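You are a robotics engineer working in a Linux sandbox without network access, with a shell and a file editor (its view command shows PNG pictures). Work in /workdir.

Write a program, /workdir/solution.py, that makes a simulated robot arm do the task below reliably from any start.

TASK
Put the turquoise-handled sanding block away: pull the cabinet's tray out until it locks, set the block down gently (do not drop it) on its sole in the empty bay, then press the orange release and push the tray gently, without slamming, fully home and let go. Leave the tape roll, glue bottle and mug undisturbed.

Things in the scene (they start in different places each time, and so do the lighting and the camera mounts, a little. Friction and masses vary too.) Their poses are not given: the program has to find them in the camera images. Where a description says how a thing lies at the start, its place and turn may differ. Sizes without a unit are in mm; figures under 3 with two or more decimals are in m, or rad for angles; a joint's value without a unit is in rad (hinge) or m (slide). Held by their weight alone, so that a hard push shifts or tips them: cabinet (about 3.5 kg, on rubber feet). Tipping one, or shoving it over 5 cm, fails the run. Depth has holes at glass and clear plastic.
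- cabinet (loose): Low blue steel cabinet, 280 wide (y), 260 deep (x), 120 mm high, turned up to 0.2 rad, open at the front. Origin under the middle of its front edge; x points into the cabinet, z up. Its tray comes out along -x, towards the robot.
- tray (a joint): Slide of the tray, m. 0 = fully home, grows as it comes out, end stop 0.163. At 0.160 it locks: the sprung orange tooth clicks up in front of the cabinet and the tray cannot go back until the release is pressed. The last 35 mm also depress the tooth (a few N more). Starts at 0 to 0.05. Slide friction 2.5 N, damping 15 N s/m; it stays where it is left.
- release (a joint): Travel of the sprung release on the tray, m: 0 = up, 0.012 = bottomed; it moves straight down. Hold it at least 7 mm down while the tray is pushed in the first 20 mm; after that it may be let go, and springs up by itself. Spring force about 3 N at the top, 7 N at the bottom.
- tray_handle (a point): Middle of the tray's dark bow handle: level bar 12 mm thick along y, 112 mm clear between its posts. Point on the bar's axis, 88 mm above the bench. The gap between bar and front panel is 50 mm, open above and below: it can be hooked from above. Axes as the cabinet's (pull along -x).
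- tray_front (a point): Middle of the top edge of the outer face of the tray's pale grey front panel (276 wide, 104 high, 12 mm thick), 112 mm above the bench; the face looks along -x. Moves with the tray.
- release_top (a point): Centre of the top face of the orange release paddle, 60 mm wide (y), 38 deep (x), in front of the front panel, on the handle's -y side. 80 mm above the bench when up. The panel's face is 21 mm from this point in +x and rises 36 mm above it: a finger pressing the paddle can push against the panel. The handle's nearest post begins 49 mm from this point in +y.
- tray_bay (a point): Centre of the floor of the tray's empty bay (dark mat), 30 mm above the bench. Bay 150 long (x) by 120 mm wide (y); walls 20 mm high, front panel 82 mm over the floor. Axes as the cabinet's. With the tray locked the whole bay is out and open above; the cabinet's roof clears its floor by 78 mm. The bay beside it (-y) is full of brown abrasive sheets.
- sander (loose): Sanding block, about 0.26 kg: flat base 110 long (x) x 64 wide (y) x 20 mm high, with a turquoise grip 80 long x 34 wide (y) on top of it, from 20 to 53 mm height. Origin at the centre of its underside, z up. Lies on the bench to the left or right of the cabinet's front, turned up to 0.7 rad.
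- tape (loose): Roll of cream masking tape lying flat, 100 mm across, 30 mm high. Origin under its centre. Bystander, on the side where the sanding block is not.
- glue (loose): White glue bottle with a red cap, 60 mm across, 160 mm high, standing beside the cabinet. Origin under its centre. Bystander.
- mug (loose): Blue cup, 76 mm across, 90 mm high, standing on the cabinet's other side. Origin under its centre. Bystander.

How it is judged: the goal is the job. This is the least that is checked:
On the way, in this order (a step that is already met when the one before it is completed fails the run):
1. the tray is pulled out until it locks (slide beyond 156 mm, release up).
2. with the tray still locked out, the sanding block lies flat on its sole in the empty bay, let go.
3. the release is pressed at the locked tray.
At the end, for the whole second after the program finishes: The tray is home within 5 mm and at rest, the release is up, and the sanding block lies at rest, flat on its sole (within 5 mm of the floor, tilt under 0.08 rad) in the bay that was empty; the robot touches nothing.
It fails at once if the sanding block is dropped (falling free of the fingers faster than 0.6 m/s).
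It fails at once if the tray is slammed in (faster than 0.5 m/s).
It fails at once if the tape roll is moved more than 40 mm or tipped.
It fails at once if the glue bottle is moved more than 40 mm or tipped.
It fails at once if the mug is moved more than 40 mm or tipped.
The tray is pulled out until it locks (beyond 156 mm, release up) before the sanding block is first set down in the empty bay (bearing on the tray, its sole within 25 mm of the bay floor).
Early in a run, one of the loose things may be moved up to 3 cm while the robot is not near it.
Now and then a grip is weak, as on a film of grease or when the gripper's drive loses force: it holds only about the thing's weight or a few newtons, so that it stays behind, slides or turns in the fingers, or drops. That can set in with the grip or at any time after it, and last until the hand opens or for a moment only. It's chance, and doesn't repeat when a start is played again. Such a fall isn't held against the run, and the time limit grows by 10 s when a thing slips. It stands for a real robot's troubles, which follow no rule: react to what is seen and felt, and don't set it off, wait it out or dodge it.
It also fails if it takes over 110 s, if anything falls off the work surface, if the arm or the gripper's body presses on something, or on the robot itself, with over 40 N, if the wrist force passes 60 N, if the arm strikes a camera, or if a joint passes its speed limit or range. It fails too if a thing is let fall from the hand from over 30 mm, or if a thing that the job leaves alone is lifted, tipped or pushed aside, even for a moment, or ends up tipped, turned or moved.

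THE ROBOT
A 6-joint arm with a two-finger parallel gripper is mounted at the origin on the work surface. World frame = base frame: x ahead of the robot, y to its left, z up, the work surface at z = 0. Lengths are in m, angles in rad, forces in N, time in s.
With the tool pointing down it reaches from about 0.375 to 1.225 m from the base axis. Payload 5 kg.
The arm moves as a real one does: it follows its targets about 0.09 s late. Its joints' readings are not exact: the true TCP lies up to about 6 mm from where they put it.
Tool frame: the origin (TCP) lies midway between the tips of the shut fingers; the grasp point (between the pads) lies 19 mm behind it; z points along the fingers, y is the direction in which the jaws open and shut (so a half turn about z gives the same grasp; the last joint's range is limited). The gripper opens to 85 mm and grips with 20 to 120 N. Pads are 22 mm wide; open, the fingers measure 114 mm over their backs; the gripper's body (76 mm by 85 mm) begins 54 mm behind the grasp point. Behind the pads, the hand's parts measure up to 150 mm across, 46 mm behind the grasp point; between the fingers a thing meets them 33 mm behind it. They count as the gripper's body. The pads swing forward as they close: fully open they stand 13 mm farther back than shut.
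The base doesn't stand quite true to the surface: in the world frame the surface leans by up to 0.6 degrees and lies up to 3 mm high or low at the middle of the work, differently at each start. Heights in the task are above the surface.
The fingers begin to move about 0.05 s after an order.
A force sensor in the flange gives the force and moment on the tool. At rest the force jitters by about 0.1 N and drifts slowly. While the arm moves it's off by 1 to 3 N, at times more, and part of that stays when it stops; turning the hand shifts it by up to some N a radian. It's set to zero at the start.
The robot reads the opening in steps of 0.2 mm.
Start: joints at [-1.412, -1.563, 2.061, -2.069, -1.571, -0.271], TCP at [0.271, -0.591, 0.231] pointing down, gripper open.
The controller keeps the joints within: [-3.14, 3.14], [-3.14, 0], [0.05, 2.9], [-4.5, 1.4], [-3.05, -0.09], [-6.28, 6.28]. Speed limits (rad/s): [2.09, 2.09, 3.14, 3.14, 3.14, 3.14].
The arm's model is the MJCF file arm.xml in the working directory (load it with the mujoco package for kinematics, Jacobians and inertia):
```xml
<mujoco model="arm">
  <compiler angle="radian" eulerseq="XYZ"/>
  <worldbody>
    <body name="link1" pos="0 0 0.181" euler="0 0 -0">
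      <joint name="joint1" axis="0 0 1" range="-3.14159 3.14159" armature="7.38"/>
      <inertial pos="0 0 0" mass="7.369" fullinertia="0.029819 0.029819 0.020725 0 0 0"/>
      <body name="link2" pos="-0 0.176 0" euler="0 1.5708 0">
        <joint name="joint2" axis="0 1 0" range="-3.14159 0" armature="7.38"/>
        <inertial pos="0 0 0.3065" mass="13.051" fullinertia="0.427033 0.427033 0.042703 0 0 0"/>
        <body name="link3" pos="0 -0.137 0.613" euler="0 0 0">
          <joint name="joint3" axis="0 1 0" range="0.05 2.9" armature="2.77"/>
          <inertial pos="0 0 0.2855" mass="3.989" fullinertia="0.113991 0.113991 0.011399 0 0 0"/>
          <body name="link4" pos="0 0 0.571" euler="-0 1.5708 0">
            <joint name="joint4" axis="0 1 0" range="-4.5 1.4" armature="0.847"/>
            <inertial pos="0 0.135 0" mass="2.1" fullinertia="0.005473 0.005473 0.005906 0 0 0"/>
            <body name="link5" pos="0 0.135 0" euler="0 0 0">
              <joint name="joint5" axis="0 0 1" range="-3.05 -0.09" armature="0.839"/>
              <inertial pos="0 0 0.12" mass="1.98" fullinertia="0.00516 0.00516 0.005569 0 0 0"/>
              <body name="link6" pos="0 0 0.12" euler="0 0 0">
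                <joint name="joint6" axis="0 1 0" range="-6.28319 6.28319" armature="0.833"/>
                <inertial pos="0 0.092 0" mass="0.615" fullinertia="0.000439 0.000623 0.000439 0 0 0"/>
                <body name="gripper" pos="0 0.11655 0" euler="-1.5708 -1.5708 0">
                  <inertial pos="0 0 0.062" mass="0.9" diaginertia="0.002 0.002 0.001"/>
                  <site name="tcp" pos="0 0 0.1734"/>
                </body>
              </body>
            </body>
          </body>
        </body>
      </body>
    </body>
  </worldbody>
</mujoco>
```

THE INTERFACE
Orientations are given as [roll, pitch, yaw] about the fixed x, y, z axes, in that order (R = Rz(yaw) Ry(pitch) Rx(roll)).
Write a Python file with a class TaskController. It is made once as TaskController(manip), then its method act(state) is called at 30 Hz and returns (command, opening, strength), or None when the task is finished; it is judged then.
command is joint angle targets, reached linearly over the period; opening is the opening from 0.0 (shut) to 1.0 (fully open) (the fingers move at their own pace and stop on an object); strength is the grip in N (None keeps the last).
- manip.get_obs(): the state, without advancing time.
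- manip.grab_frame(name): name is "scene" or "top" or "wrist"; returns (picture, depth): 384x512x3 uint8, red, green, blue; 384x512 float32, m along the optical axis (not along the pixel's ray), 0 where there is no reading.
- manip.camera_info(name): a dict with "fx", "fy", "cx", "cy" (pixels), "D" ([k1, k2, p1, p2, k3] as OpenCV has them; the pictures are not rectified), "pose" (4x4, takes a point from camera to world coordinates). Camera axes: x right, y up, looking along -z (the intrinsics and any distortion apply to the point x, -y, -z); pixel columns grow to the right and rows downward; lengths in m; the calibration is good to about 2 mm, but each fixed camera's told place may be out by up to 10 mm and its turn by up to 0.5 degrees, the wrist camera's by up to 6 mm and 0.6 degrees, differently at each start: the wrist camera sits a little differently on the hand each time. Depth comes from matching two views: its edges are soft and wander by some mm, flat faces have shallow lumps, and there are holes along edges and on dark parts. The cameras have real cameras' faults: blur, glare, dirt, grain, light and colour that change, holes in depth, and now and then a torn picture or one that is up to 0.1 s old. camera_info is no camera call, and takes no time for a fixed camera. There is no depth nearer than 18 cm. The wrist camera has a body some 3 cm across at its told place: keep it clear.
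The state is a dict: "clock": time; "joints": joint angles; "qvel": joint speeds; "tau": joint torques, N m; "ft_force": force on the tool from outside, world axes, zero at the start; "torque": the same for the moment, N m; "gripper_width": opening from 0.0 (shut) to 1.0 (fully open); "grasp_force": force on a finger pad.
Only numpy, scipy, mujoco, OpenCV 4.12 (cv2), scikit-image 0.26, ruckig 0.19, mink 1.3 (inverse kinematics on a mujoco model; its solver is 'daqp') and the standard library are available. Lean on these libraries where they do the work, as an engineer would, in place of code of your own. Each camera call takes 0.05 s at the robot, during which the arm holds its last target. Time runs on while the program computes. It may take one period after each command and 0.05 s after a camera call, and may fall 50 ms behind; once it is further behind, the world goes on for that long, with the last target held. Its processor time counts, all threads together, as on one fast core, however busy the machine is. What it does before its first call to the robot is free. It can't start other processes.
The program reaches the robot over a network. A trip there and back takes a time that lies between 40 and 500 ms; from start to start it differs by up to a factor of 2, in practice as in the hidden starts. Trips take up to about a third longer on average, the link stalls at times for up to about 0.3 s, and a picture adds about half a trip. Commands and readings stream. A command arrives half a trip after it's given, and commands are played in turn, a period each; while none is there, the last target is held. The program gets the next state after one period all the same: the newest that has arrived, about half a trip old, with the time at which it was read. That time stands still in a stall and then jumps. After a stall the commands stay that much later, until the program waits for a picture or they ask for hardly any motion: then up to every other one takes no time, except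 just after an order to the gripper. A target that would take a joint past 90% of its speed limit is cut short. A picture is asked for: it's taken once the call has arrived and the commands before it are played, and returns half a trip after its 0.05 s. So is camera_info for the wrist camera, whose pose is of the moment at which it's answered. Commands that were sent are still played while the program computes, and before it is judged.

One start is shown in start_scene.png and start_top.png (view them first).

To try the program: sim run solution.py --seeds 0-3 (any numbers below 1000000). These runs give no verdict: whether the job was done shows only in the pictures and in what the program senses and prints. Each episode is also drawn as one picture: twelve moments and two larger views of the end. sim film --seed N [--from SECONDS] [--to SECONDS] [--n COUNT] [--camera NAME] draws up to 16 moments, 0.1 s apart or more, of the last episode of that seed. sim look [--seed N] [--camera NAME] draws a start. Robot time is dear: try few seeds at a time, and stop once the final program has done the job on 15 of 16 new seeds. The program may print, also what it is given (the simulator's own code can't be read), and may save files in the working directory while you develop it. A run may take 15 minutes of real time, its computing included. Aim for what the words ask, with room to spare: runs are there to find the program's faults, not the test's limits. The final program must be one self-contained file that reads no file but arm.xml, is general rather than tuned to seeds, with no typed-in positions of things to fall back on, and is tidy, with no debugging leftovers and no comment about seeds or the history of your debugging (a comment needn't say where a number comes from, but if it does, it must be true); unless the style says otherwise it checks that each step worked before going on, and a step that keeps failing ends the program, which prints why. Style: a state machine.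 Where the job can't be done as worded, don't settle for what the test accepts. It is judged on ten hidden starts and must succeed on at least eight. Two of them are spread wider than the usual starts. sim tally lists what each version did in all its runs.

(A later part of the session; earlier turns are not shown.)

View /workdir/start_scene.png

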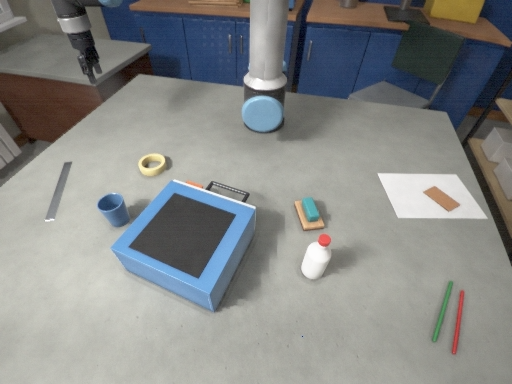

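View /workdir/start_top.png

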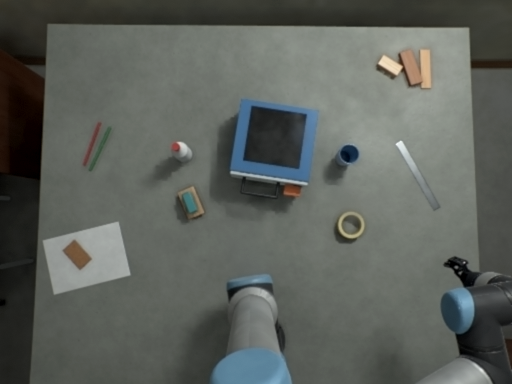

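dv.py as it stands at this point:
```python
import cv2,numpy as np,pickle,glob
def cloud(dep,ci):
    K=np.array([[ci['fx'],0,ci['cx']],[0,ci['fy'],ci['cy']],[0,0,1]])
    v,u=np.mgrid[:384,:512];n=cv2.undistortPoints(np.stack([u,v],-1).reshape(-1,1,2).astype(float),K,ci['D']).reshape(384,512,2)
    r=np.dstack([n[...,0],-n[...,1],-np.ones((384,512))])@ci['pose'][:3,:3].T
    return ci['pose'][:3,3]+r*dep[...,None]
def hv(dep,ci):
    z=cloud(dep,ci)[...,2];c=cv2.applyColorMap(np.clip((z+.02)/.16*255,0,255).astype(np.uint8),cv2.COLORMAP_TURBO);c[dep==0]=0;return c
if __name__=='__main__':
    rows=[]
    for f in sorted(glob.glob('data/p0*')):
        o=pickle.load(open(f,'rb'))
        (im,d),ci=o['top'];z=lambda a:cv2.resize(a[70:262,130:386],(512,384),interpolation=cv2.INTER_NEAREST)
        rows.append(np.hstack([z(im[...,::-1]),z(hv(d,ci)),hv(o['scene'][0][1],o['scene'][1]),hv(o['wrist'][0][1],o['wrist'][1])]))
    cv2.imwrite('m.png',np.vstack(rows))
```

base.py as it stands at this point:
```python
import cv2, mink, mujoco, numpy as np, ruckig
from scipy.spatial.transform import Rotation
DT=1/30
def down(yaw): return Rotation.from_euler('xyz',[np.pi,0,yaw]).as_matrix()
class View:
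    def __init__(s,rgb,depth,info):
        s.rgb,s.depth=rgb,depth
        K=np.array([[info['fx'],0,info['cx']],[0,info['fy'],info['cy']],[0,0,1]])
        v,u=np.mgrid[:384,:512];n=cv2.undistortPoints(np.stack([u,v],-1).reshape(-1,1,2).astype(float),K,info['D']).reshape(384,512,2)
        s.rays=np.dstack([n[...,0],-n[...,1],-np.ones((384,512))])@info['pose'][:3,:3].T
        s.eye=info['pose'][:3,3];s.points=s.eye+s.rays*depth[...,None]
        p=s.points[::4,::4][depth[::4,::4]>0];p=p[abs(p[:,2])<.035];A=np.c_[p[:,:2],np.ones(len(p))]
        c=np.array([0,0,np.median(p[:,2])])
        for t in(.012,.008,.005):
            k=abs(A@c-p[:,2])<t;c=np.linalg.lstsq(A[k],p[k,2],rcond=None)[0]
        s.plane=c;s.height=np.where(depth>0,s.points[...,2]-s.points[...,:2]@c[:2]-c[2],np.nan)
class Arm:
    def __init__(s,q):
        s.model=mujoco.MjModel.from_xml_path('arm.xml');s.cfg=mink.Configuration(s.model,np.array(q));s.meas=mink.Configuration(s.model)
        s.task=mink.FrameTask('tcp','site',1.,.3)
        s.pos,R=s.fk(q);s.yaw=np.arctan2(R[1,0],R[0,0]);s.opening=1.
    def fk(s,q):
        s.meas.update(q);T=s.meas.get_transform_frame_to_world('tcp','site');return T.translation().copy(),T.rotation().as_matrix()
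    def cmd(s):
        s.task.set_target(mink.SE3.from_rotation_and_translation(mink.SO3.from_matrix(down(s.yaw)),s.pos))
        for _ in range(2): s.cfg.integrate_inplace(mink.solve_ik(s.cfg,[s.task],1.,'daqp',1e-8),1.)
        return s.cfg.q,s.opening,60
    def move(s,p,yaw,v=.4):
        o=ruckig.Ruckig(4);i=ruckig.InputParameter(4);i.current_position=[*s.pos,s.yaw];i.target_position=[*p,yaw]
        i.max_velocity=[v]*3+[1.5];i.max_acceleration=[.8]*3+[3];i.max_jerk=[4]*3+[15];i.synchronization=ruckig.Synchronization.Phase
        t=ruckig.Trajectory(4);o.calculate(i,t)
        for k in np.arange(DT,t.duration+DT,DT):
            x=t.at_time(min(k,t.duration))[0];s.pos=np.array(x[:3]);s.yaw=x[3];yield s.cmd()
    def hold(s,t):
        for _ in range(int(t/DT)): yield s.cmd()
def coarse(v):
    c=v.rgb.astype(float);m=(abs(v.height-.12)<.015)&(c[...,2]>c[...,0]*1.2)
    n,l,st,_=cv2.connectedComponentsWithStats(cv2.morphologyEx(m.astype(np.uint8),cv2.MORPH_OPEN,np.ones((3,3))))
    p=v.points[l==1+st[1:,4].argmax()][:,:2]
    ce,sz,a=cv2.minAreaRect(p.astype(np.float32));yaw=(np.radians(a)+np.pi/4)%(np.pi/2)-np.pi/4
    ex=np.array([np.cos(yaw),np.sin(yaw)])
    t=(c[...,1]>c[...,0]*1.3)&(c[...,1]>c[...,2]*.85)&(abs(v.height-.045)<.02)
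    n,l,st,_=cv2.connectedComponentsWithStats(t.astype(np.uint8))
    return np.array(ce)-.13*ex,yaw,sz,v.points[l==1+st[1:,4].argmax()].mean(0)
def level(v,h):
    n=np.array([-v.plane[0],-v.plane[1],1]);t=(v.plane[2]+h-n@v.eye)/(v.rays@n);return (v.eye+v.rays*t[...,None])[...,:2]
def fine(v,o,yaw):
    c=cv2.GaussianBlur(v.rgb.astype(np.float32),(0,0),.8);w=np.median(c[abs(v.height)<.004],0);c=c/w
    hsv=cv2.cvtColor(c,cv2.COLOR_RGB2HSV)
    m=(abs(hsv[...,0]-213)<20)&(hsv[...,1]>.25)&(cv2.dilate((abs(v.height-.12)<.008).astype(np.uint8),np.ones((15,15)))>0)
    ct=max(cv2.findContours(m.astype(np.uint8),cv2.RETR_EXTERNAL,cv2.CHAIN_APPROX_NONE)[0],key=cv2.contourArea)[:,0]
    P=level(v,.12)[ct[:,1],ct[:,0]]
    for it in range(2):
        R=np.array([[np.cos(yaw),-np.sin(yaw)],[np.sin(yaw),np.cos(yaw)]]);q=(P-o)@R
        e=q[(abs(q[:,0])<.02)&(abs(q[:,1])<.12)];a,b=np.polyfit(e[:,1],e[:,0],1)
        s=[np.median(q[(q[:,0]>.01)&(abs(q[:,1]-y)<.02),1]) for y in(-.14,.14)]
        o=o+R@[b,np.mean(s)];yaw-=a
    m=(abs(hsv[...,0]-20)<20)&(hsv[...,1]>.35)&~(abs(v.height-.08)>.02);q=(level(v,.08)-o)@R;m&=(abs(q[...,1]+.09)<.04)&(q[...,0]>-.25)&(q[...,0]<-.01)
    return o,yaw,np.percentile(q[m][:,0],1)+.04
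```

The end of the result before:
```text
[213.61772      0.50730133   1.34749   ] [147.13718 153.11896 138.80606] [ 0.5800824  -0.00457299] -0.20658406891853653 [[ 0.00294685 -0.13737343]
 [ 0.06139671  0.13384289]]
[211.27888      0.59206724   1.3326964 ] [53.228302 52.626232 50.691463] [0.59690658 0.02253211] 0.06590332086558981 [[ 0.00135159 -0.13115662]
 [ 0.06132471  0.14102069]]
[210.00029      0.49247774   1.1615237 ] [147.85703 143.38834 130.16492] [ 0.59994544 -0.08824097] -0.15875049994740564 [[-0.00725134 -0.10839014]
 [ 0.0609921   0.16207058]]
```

```bash
cd /workdir; python3 - <<'E'
for f in('base.py','probe2.py'):
    t=open(f).read()
    t=t.replace("    for it in range(2):\n        R=","    R=np.array([[np.cos(yaw),-np.sin(yaw)],[np.sin(yaw),np.cos(yaw)]]);q=P@R;o=R@[np.percentile(q[:,0],15),np.percentile(q[:,1],[3,97]).mean()]\n    for it in range(2):\n        R=")
    open(f,'w').write(t)
E
cat > plot.py <<'E'
import numpy as np,cv2
def plot(L,name='m2.png',marks=()):
    I=np.full((800,1800,3),255,np.uint8);x=np.arange(len(L))*1800/len(L)
    for g in range(-35,40,5): cv2.line(I,(0,400-g*10),(1800,400-g*10),(220,)*3);cv2.putText(I,str(g),(0,400-g*10),0,.4,0)
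    for k in range(0,len(L),100): cv2.putText(I,str(k),(int(x[k]),790),0,.4,0)
    for j,c in zip((7,8,9),((0,0,255),(0,160,0),(255,0,0))): cv2.polylines(I,[np.c_[x,400-L[:,j]*10].astype(np.int32)],0,c)
    cv2.polylines(I,[np.c_[x,780-L[:,11]*2].astype(np.int32)],0,(200,0,200));cv2.polylines(I,[np.c_[x,780-L[:,6]*600].astype(np.int32)],0,(0,0,0))
    cv2.imwrite(name,I)
E
sim run probe2.py --seeds 2; python3 -c "
from base import *
from dv import hv
from plot import plot
import pickle,glob
L,fr=pickle.load(open(glob.glob('data/p2*')[0],'rb'))
cv2.imwrite('m.png',np.vstack([np.hstack([fr[k][1][...,::-1] for k in (2,5,3,4)]),np.hstack([hv(*fr[k][2:]) for k in (2,5,3)]+[fr[6][1][...,::-1]])]));plot(L)"
```

```text
seed 2: ran (48.43 s)
  peaks (forces smoothed over 0.04 s; joint_speed as a share of its limit): {'wrist_N': 24.71, 'joint_speed': 0.42}
  printed:
    [ 0.5929728  -0.06069697] -0.15863774404290532 -0.039430526912153395
    pull 175
    stop 371
    [ 0.59150574 -0.06060854] -0.16319531603574355 -0.1713673736091583
    press 617
    stop 797
    push 828
    stop 928
    stop 1227
    (array([ 0.59323245, -0.06038079]), np.float64(-0.1638026257102996), np.float64(-0.011200533299167627))
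seed 2 drawn, picture: /workdir/pics/film_7_2.png
1 run
```

View /workdir/m.png

View /workdir/m2.png

View /workdir/pics/film_7_2.png

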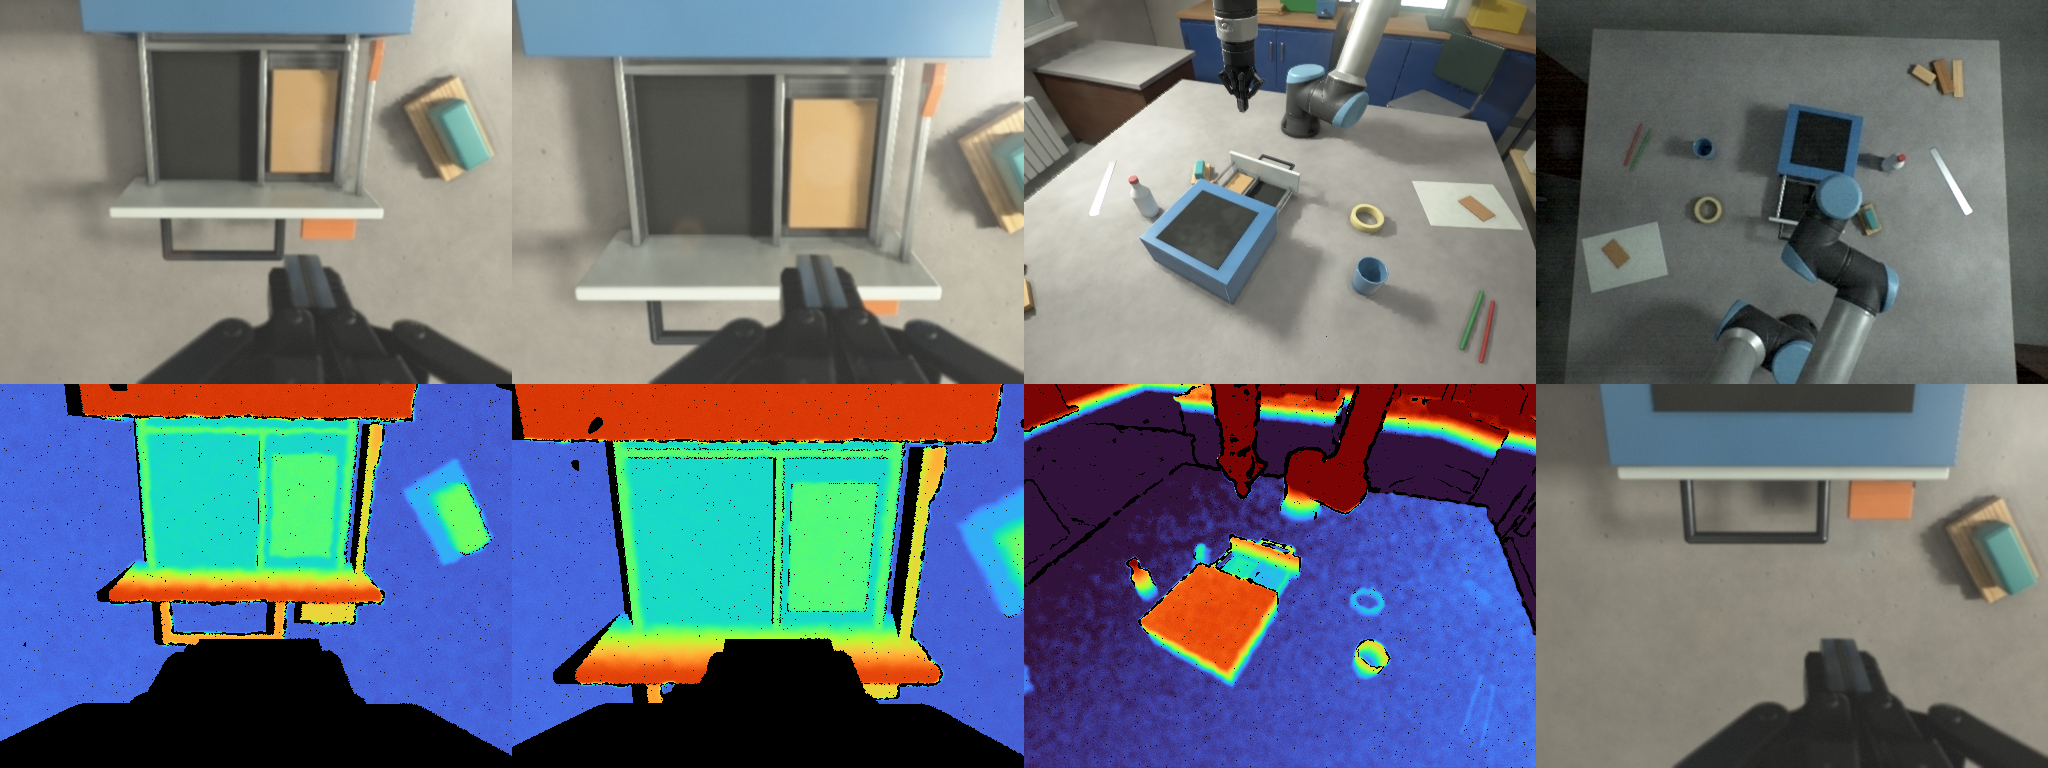

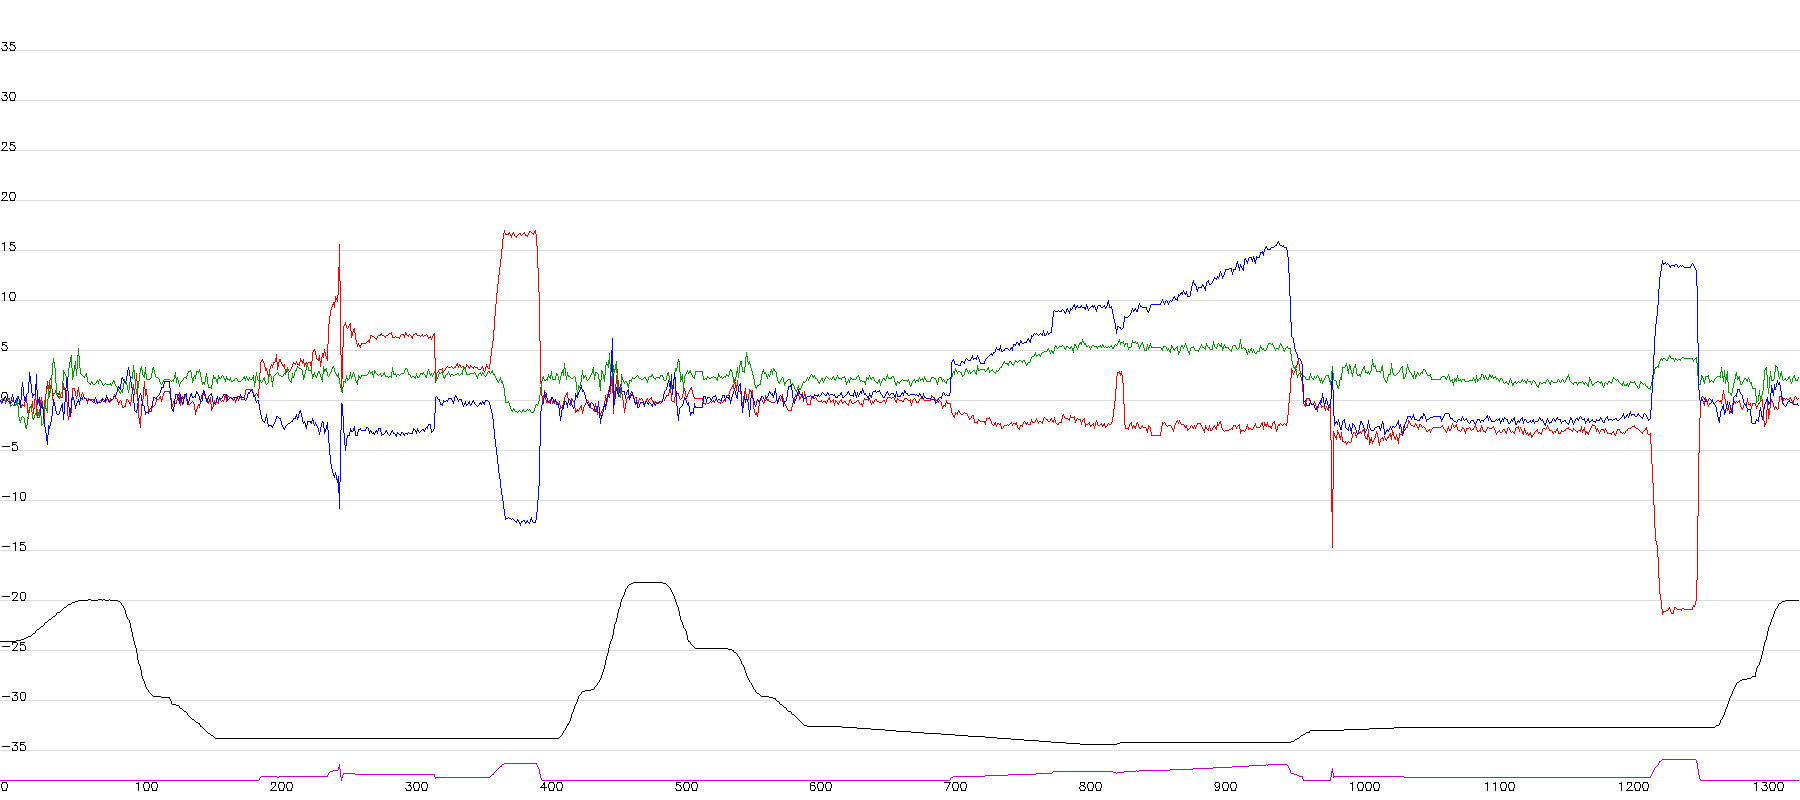

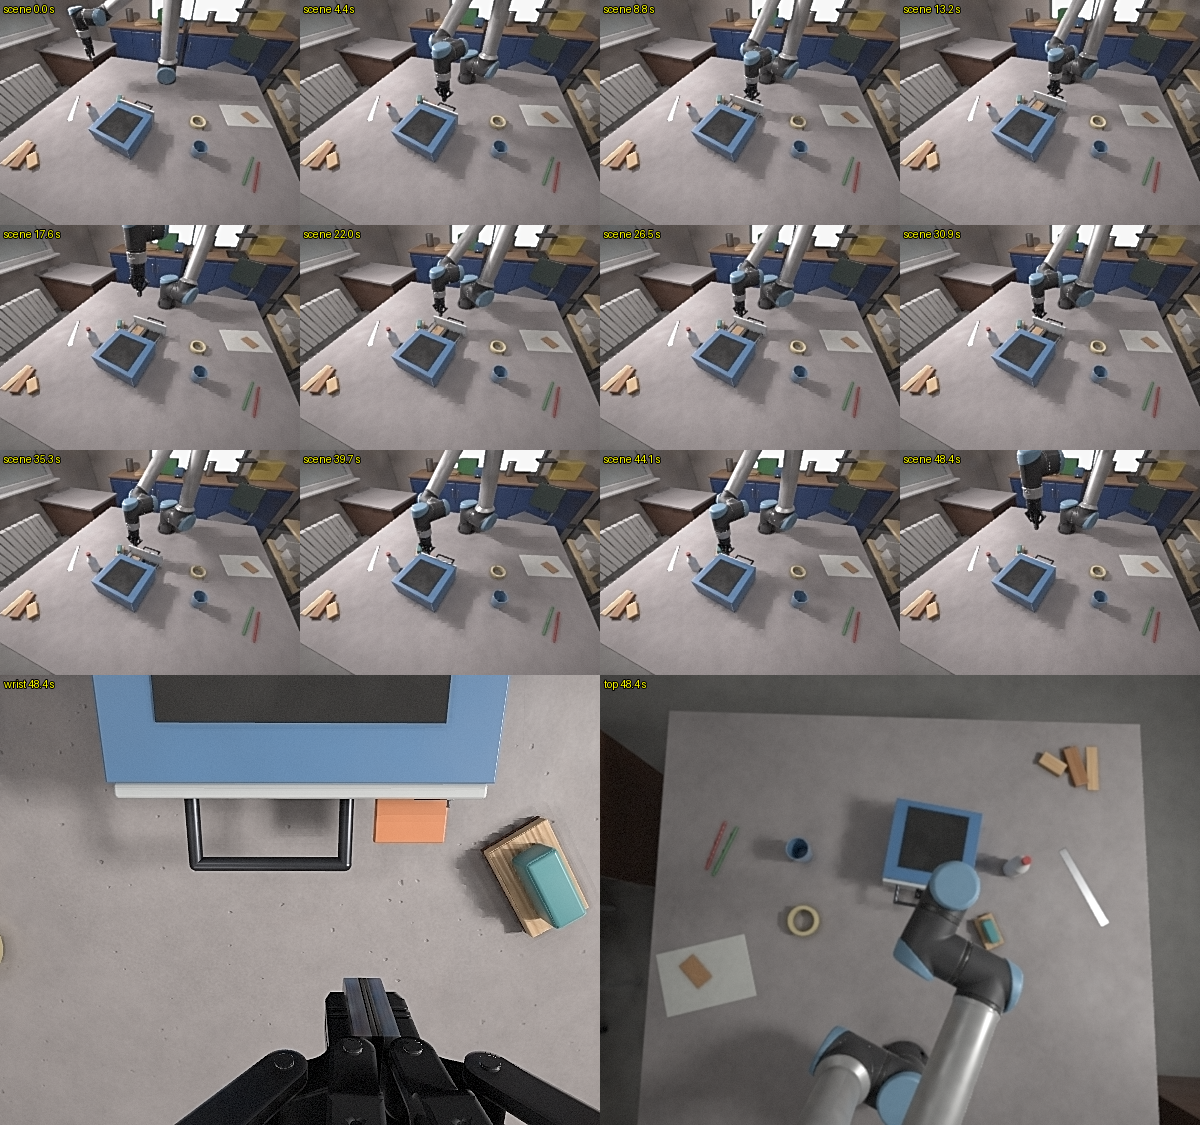

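```bash
cd /workdir; cat > t3.py <<'E'
from base import *
import pickle,glob
np.set_printoptions(precision=4,suppress=True,linewidth=220)
L,fr=pickle.load(open(glob.glob('data/p2*')[0],'rb'))
v=View(*fr[5][1:]);o,yaw,f=fine(v,np.zeros(2),-.16);print(o,yaw,f)
R=np.array([[np.cos(yaw),-np.sin(yaw)],[np.sin(yaw),np.cos(yaw)]]);q=(v.points[...,:2]-o)@R
def prof(ax,c,w,r): print([(k,int(np.nan_to_num(np.nanmedian(v.height[(abs(q[...,ax]-k/1000)<.001)&(abs(q[...,1-ax]-c)<w)])*1000,nan=-1))) for k in r])
import warnings;warnings.simplefilter('ignore')
prof(1,-.09,.02,range(-140,130,3));prof(0,.04,.02,list(range(-180,-150,2))+list(range(-24,6,2)));prof(0,-.125,.003,range(-60,4,3))
for k in (187,244,315,358,697,772,1214): print(k,(L[k,4:6]-o)@R,L[k,6]-v.plane@[*L[k,4:6],1],L[k,7:10])
print(np.c_[L[350:375,0],(L[350:375,1:3]-o)@R,(L[350:375,4:6]-o)@R,L[350:375,7:10]])
E
python3 t3.py; time (for s in $(seq 30 109); do sim look --seed $s --camera top >/dev/null; done); ls pics | grep look | sort -t_ -k2 -n | sed -n '24,28p;$p'
```

```text
[ 0.5923 -0.0591] -0.1627744894310218 -0.17116347173484753
[(-140, 48), (-137, 0), (-134, 0), (-131, 5), (-128, 70), (-125, 77), (-122, 79), (-119, 75), (-116, 40), (-113, 47), (-110, 49), (-107, 45), (-104, 32), (-101, 35), (-98, 41), (-95, 46), (-92, 47), (-89, 47), (-86, 47), (-83, 47), (-80, 47), (-77, 47), (-74, 47), (-71, 48), (-68, 48), (-65, 47), (-62, 47), (-59, 47), (-56, 47), (-53, 47), (-50, 47), (-47, 47), (-44, 48), (-41, 48), (-38, 48), (-35, 48), (-32, 47), (-29, 45), (-26, 30), (-23, 31), (-20, 44), (-17, 49), (-14, 35), (-11, 30), (-8, 30), (-5, 30), (-2, 30), (1, 30), (4, 30), (7, 30), (10, 30), (13, 30), (16, 30), (19, 30), (22, 30), (25, 30), (28, 30), (31, 30), (34, 30), (37, 30), (40, 30), (43, 30), (46, 30), (49, 30), (52, 30), (55, 30), (58, 30), (61, 30), (64, 30), (67, 30), (70, 30), (73, 30), (76, 30), (79, 31), (82, 31), (85, 31), (88, 30), (91, 30), (94, 30), (97, 30), (100, 30), (103, 30), (106, 42), (109, 50), (112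, 48), (115, -1), (118, -1), (121, -1), (124, -1), (127, -1)]
[(-180, -1), (-178, -1), (-176, -1), (-174, -1), (-172, 115), (-170, 115), (-168, 115), (-166, 115), (-164, 107), (-162, 68), (-160, 71), (-158, 30), (-156, 30), (-154, 30), (-152, 30), (-24, 30), (-22, 30), (-20, 30), (-18, 30), (-16, 31), (-14, 37), (-12, 48), (-10, 49), (-8, 47), (-6, 34), (-4, 30), (-2, 35), (0, 79), (2, 118), (4, 119)]
[(-60, 78), (-57, 80), (-54, 78), (-51, 79), (-48, 79), (-45, 78), (-42, 79), (-39, 82), (-36, 83), (-33, 84), (-30, 86), (-27, 87), (-24, 87), (-21, 89), (-18, 91), (-15, 91), (-12, 91), (-9, 91), (-6, 84), (-3, 34), (0, 109), (3, 119)]
187 [-0.0679  0.0233] 0.07027728819640036 [0.9392 2.1195 1.0017]
244 [-0.1633  0.0229] 0.07031193435640107 [ 7.292  2.343 -3.796]
315 [-0.2041  0.0227] 0.07038125593313141 [ 6.4556  2.5732 -3.1065]
358 [-0.2085  0.0227] 0.07033146024493911 [ 3.3637  2.7785 -0.1382]
697 [-0.1949 -0.0915] 0.07838287024742173 [-0.0274  2.2476  0.241 ]
772 [-0.1949 -0.0915] 0.06622193968827467 [-2.1591  4.3087  6.6475]
1214 [-0.0192 -0.0914] 0.08993502735558724 [-2.8415  1.4761 -1.6878]
[[ 12.3417  -0.209    0.0227  -0.2077   0.0227   3.3217   2.6267  -0.4267]
 [ 12.3917  -0.2091   0.0227  -0.2079   0.0227   3.1726   2.6463  -0.0547]
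 [ 12.4167  -0.2092   0.0227  -0.2079   0.0227   3.3765   2.7939  -0.2248]
 [ 12.45    -0.2093   0.0227  -0.208    0.0227   3.2996   2.658   -0.4356]
 [ 12.5     -0.2094   0.0227  -0.2082   0.0227   3.2112   2.1814  -0.6455]
 [ 12.5333  -0.2095   0.0227  -0.2083   0.0227   3.0982   2.5022  -0.5274]
 [ 12.5583  -0.2096   0.0227  -0.2084   0.0227   3.0206   2.7271  -0.2164]
 [ 12.5833  -0.2097   0.0227  -0.2084   0.0227   3.1164   2.4584  -0.463 ]
 [ 12.6167  -0.2098   0.0227  -0.2085   0.0227   3.3637   2.7785  -0.1382]
 [ 12.6667  -0.2099   0.0227  -0.2087   0.0227   2.7713   2.41    -0.4257]
 [ 12.6917  -0.21     0.0227  -0.2088   0.0227   2.9992   2.3911  -0.0209]
 [ 12.725   -0.2101   0.0227  -0.2089   0.0227   3.5301   2.4076  -0.0478]
 [ 12.7417  -0.2102   0.0227  -0.2089   0.0227   3.1383   2.8802  -0.1786]
 [ 12.7833  -0.2103   0.0227  -0.2091   0.0227   3.1384   2.8144  -0.2119]
 [ 12.8167  -0.2104   0.0227  -0.2091   0.0227   3.9213   2.6273  -0.6014]
 [ 12.8667  -0.2105   0.0227  -0.2092   0.0227   5.6911   2.9193  -1.4327]
 [ 12.875   -0.2106   0.0227  -0.2092   0.0227   6.1198   2.5038  -2.2729]
 [ 12.9083  -0.2107   0.0227  -0.2092   0.0227   7.7796   2.5046  -3.4218]
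 [ 12.9583  -0.2108   0.0227  -0.2093   0.0227  10.227    2.1492  -5.0034]
 [ 12.9917  -0.2109   0.0227  -0.2093   0.0227  11.1387   1.8443  -5.8531]
 [ 13.0167  -0.211    0.0227  -0.2094   0.0227  12.0639   1.7429  -6.9827]
 [ 13.05    -0.211    0.0227  -0.2094   0.0227  13.7597   2.2107  -8.2328]
 [ 13.0667  -0.211    0.0227  -0.2094   0.0227  14.4325   1.737   -9.256 ]
 [ 13.1     -0.211    0.0227  -0.2094   0.0227  15.7867   1.822   -9.7423]
 [ 13.15    -0.211    0.0227  -0.2095   0.0227  16.9481   1.0521 -11.2423]]
look_24.png
look_25.png
look_26.png
look_27.png
look_28.png
look_105.png

real	2m26.087s
user	0m2.116s
sys	0m0.539s
```

```bash
cd /workdir; cat > t4.py <<'E'
from base import *
import pickle,glob
np.set_printoptions(precision=3,suppress=True,linewidth=220)
o=pickle.load(open(glob.glob('data/p0*')[0],'rb'));v=View(*o['top'][0],o['top'][1]);v.plane[:]=0
rows=[]
def big(m):
    n,l,st,_=cv2.connectedComponentsWithStats(cv2.morphologyEx(m.astype(np.uint8),cv2.MORPH_OPEN,np.ones((3,3))));return l==1+st[1:,4].argmax()
for i in range(6,106):
    im=cv2.imread(f'pics/look_{i}.png')[...,::-1];c=cv2.GaussianBlur(im.astype(np.float32),(0,0),.8);w=np.median(c[60:280,100:420].reshape(-1,3),0);h=cv2.cvtColor(c/w,cv2.COLOR_RGB2HSV)
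    roi=np.zeros((384,512),bool);roi[50:262,105:400]=1
    try:
        b=big(roi&(abs(h[...,0]-213)<13)&(h[...,1]>.25));t=big(roi&(abs(h[...,0]-185)<13)&(h[...,1]>.22));roi[:,:135]=0;roi[:110]=0;r=big(roi&((h[...,0]>340)|(h[...,0]<8))&(h[...,1]>.35))
    except ValueError: print('miss',i);continue
    ce,sz,a=cv2.minAreaRect(level(v,.12)[b].astype(np.float32));yaw=(np.radians(a)+np.pi/4)%(np.pi/2)-np.pi/4;R=np.array([[np.cos(yaw),-np.sin(yaw)],[np.sin(yaw),np.cos(yaw)]]);oc=ce-R[:,0]*.13
    P=level(v,.05)[t];s=P.mean(0);e=np.linalg.eigh(np.cov(P.T))[1][:,1];g=level(v,.155)[r].mean(0)
    rows.append([i+4,*oc,yaw,*s,*((s-oc)@R),(np.arctan(e[1]/e[0])-yaw),np.linalg.norm(g-s),*((g-oc)@R),*np.median(h[t],0)[:2],*np.median(h[b],0)[:2],w.mean()])
A=np.array(rows);print('seed ox oy yaw sx sy scx scy syaw dglue gx gy th ts bh bs w');print(A.min(0));print(A.max(0))
print(A[np.argsort(abs(A[:,7]))[:8]]);print(A[np.argsort(A[:,9])[:6]]);print(A[np.argsort(abs(A[:,11]))[:4]]);print(A[np.argsort(A[:,1])[:4]])
ids=[int(k)-4 for k in (*A[np.argsort(abs(A[:,7]))[:5],0],*A[np.argsort(A[:,9])[:5],0])]
I=[cv2.imread(f'pics/look_{i}.png')[50:300,100:430] for i in ids];cv2.imwrite('m.png',np.vstack([np.hstack(I[:5]),np.hstack(I[5:])]))
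E
python3 t4.py
```

View /workdir/m.png

```text
miss 33
miss 91
seed ox oy yaw sx sy scx scy syaw dglue gx gy th ts bh bs w
[ 10.      0.543  -0.133  -0.236   0.326  -0.425  -0.376  -0.532  -1.62    0.109  -0.094  -0.53  179.4     0.231 208.44    0.335  79.424]
[109.      0.71    0.169   0.191   0.801   0.49    0.165   0.586   1.601   0.863   0.195   0.571 193.306   0.475 214.933   0.594 195.133]
[[ 66.      0.636   0.045   0.03    0.801   0.045   0.165  -0.005   1.035   0.289   0.033   0.252 192.687   0.3   211.588   0.549  85.161]
 [ 99.      0.582  -0.028   0.152   0.535  -0.024  -0.045   0.011  -1.613   0.391   0.146   0.352 193.306   0.344 212.376   0.489  86.391]
 [ 46.      0.632  -0.091   0.082   0.609  -0.037  -0.019   0.055  -1.539   0.401   0.126   0.429 189.63    0.354 209.821   0.541  85.457]
 [ 43.      0.668  -0.077   0.104   0.35   -0.222  -0.331  -0.111   0.576   0.632   0.041   0.399 186.939   0.407 212.891   0.521 102.872]
 [ 64.      0.66    0.114  -0.06    0.415   0.272  -0.254   0.143   1.601   0.324   0.049   0.258 179.4     0.386 210.502   0.375 144.341]
 [ 68.      0.585   0.058   0.058   0.383   0.204  -0.194   0.157   0.908   0.318   0.093   0.295 184.305   0.438 213.079   0.471  82.483]
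 [ 80.      0.643  -0.133   0.004   0.442  -0.291  -0.201  -0.157   1.416   0.297   0.093  -0.194 189.511   0.375 214.58    0.501 101.885]
 [ 72.      0.618  -0.063  -0.191   0.454  -0.197  -0.135  -0.163  -0.674   0.599  -0.044   0.43  185.933   0.335 213.718   0.363 105.261]]
[[ 22.      0.593   0.025   0.056   0.536  -0.327  -0.077  -0.348   1.306   0.109   0.03   -0.325 184.283   0.4   211.756   0.508 110.8  ]
 [ 89.      0.579   0.002  -0.236   0.508  -0.336   0.01   -0.345   0.709   0.136   0.142  -0.375 183.209   0.28  210.95    0.426 101.995]
 [ 75.      0.543  -0.01    0.068   0.508  -0.388  -0.061  -0.375   1.054   0.145   0.078  -0.331 185.426   0.281 211.937   0.47   80.162]
 [ 92.      0.597  -0.131  -0.07    0.599   0.426  -0.038   0.556  -0.476   0.145   0.107   0.571 184.305   0.414 212.261   0.482 114.389]
 [ 14.      0.653   0.083   0.11    0.548  -0.376  -0.154  -0.445  -0.021   0.163   0.006  -0.473 183.128   0.369 210.093   0.473 122.331]
 [ 61.      0.601  -0.011   0.061   0.492  -0.412  -0.134  -0.393   0.163   0.167   0.029  -0.353 193.178   0.354 212.853   0.479  79.424]]
[[ 80.      0.643  -0.133   0.004   0.442  -0.291  -0.201  -0.157   1.416   0.297   0.093  -0.194 189.511   0.375 214.58    0.501 101.885]
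 [ 84.      0.668   0.169   0.118   0.433   0.335  -0.214   0.193  -1.372   0.3     0.086   0.201 183.107   0.445 211.342   0.493 101.486]
 [ 25.      0.671  -0.097  -0.045   0.473   0.276  -0.215   0.363   1.198   0.607  -0.003  -0.206 183.437   0.4   211.996   0.474 104.379]
 [ 10.      0.65   -0.097  -0.157   0.416   0.4    -0.309   0.455  -0.963   0.752   0.046  -0.208 183.286   0.401 212.632   0.47  127.887]]
[[ 75.      0.543  -0.01    0.068   0.508  -0.388  -0.061  -0.375   1.054   0.145   0.078  -0.331 185.426   0.281 211.937   0.47   80.162]
 [ 16.      0.573   0.04   -0.032   0.525  -0.381  -0.034  -0.422   0.62    0.742   0.131   0.302 184.739   0.401 212.258   0.489 119.643]
 [ 36.      0.573   0.017  -0.073   0.396  -0.324  -0.152  -0.353   0.701   0.794   0.12    0.393 186.495   0.331 213.809   0.441 117.712]
 [ 11.      0.576  -0.007  -0.205   0.419   0.372  -0.231   0.34    0.156   0.278   0.046   0.362 187.382   0.299 214.605   0.335 185.179]]
```

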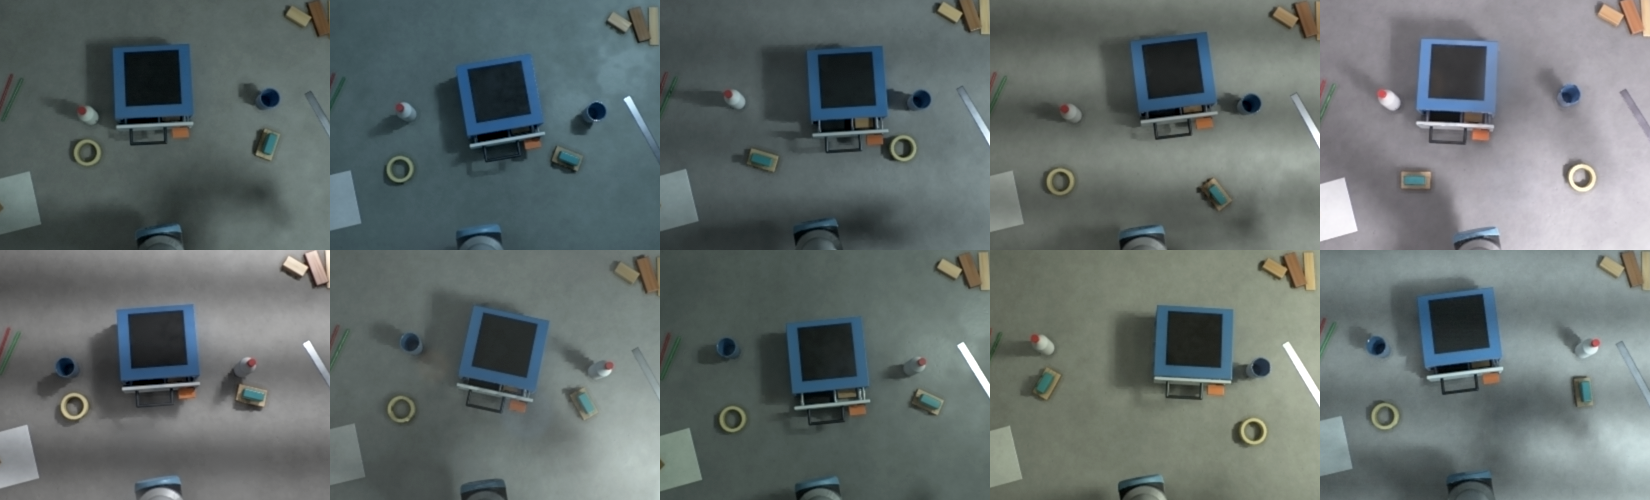

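```bash
cd /workdir; python3 - <<'E'
t=open('t4.py').read()
t=t[:t.index("    rows.append")]+'''    roi[:150]=0;y=roi&(abs(h[...,0]-48)<12)&(h[...,1]>.15)&(h[...,2]>.9)&(np.linalg.norm(level(v,.03)-s,axis=2)>.15)
    if y.sum()<30: continue
    n,l,st,_=cv2.connectedComponentsWithStats(y.astype(np.uint8));tc,tr=cv2.minEnclosingCircle(level(v,.03)[l==1+st[1:,4].argmax()].astype(np.float32));tc=(tc-oc)@R
    sd=lambda p:(lambda d:np.linalg.norm(np.maximum(d,0),axis=-1)+np.minimum(d.max(-1),0))(abs(p-[-.0875,0])-[.0875,.138])
    pts=np.array([s+a*e+b*np.array([-e[1],e[0]]) for a in np.linspace(-.055,.055,9) for b in np.linspace(-.032,.032,5)])
    rows.append([i+4,sd((pts-oc)@R).min(),sd(tc)-.05,*tc,tr])
A=np.array(rows);print(len(A));print(A[np.argsort(A[:,1])[:12]]);print(A[np.argsort(A[:,2])[:10]])
ids=[int(k)-4 for k in (*A[np.argsort(A[:,1])[2:7],0],*A[np.argsort(A[:,2])[:5],0])]
I=[cv2.resize(cv2.imread(f'pics/look_{i}.png')[80:270,150:370],None,fx=1.7,fy=1.7) for i in ids];cv2.imwrite('m.png',np.vstack([np.hstack(I[:5]),np.hstack(I[5:])]))
'''
exec(t)
E
```

View /workdir/m.png

```text
miss 33
miss 91
97
[[ 99.     -0.079   0.223  -0.057   0.411   0.055]
 [ 46.     -0.052   0.008  -0.122  -0.196   0.054]
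 [ 72.     -0.026   0.222  -0.268   0.394   0.054]
 [ 80.     -0.014   0.283  -0.149   0.471   0.057]
 [ 20.     -0.002   0.15   -0.187   0.338   0.057]
 [ 24.     -0.001   0.24   -0.143  -0.428   0.056]
 [ 68.     -0.001   0.212  -0.159  -0.4     0.057]
 [ 15.      0.005   0.233  -0.106  -0.421   0.053]
 [ 84.      0.007   0.249  -0.223  -0.434   0.053]
 [ 45.      0.038   0.18   -0.172  -0.368   0.056]
 [101.      0.041   0.171  -0.173   0.359   0.057]
 [ 64.      0.045   0.303  -0.218  -0.488   0.056]]
[[46.    -0.052  0.008 -0.122 -0.196  0.054]
 [10.     0.284  0.008 -0.137 -0.196  0.054]
 [74.     0.224  0.019 -0.133  0.207  0.057]
 [19.     0.124  0.02  -0.164  0.208  0.057]
 [47.     0.138  0.02  -0.222  0.19   0.056]
 [59.     0.185  0.031 -0.256  0.105  0.057]
 [27.     0.128  0.038 -0.14   0.226  0.053]
 [44.     0.096  0.039 -0.216 -0.217  0.054]
 [53.     0.39   0.04  -0.213 -0.22   0.055]
 [85.     0.212  0.043 -0.154  0.231  0.054]]
```

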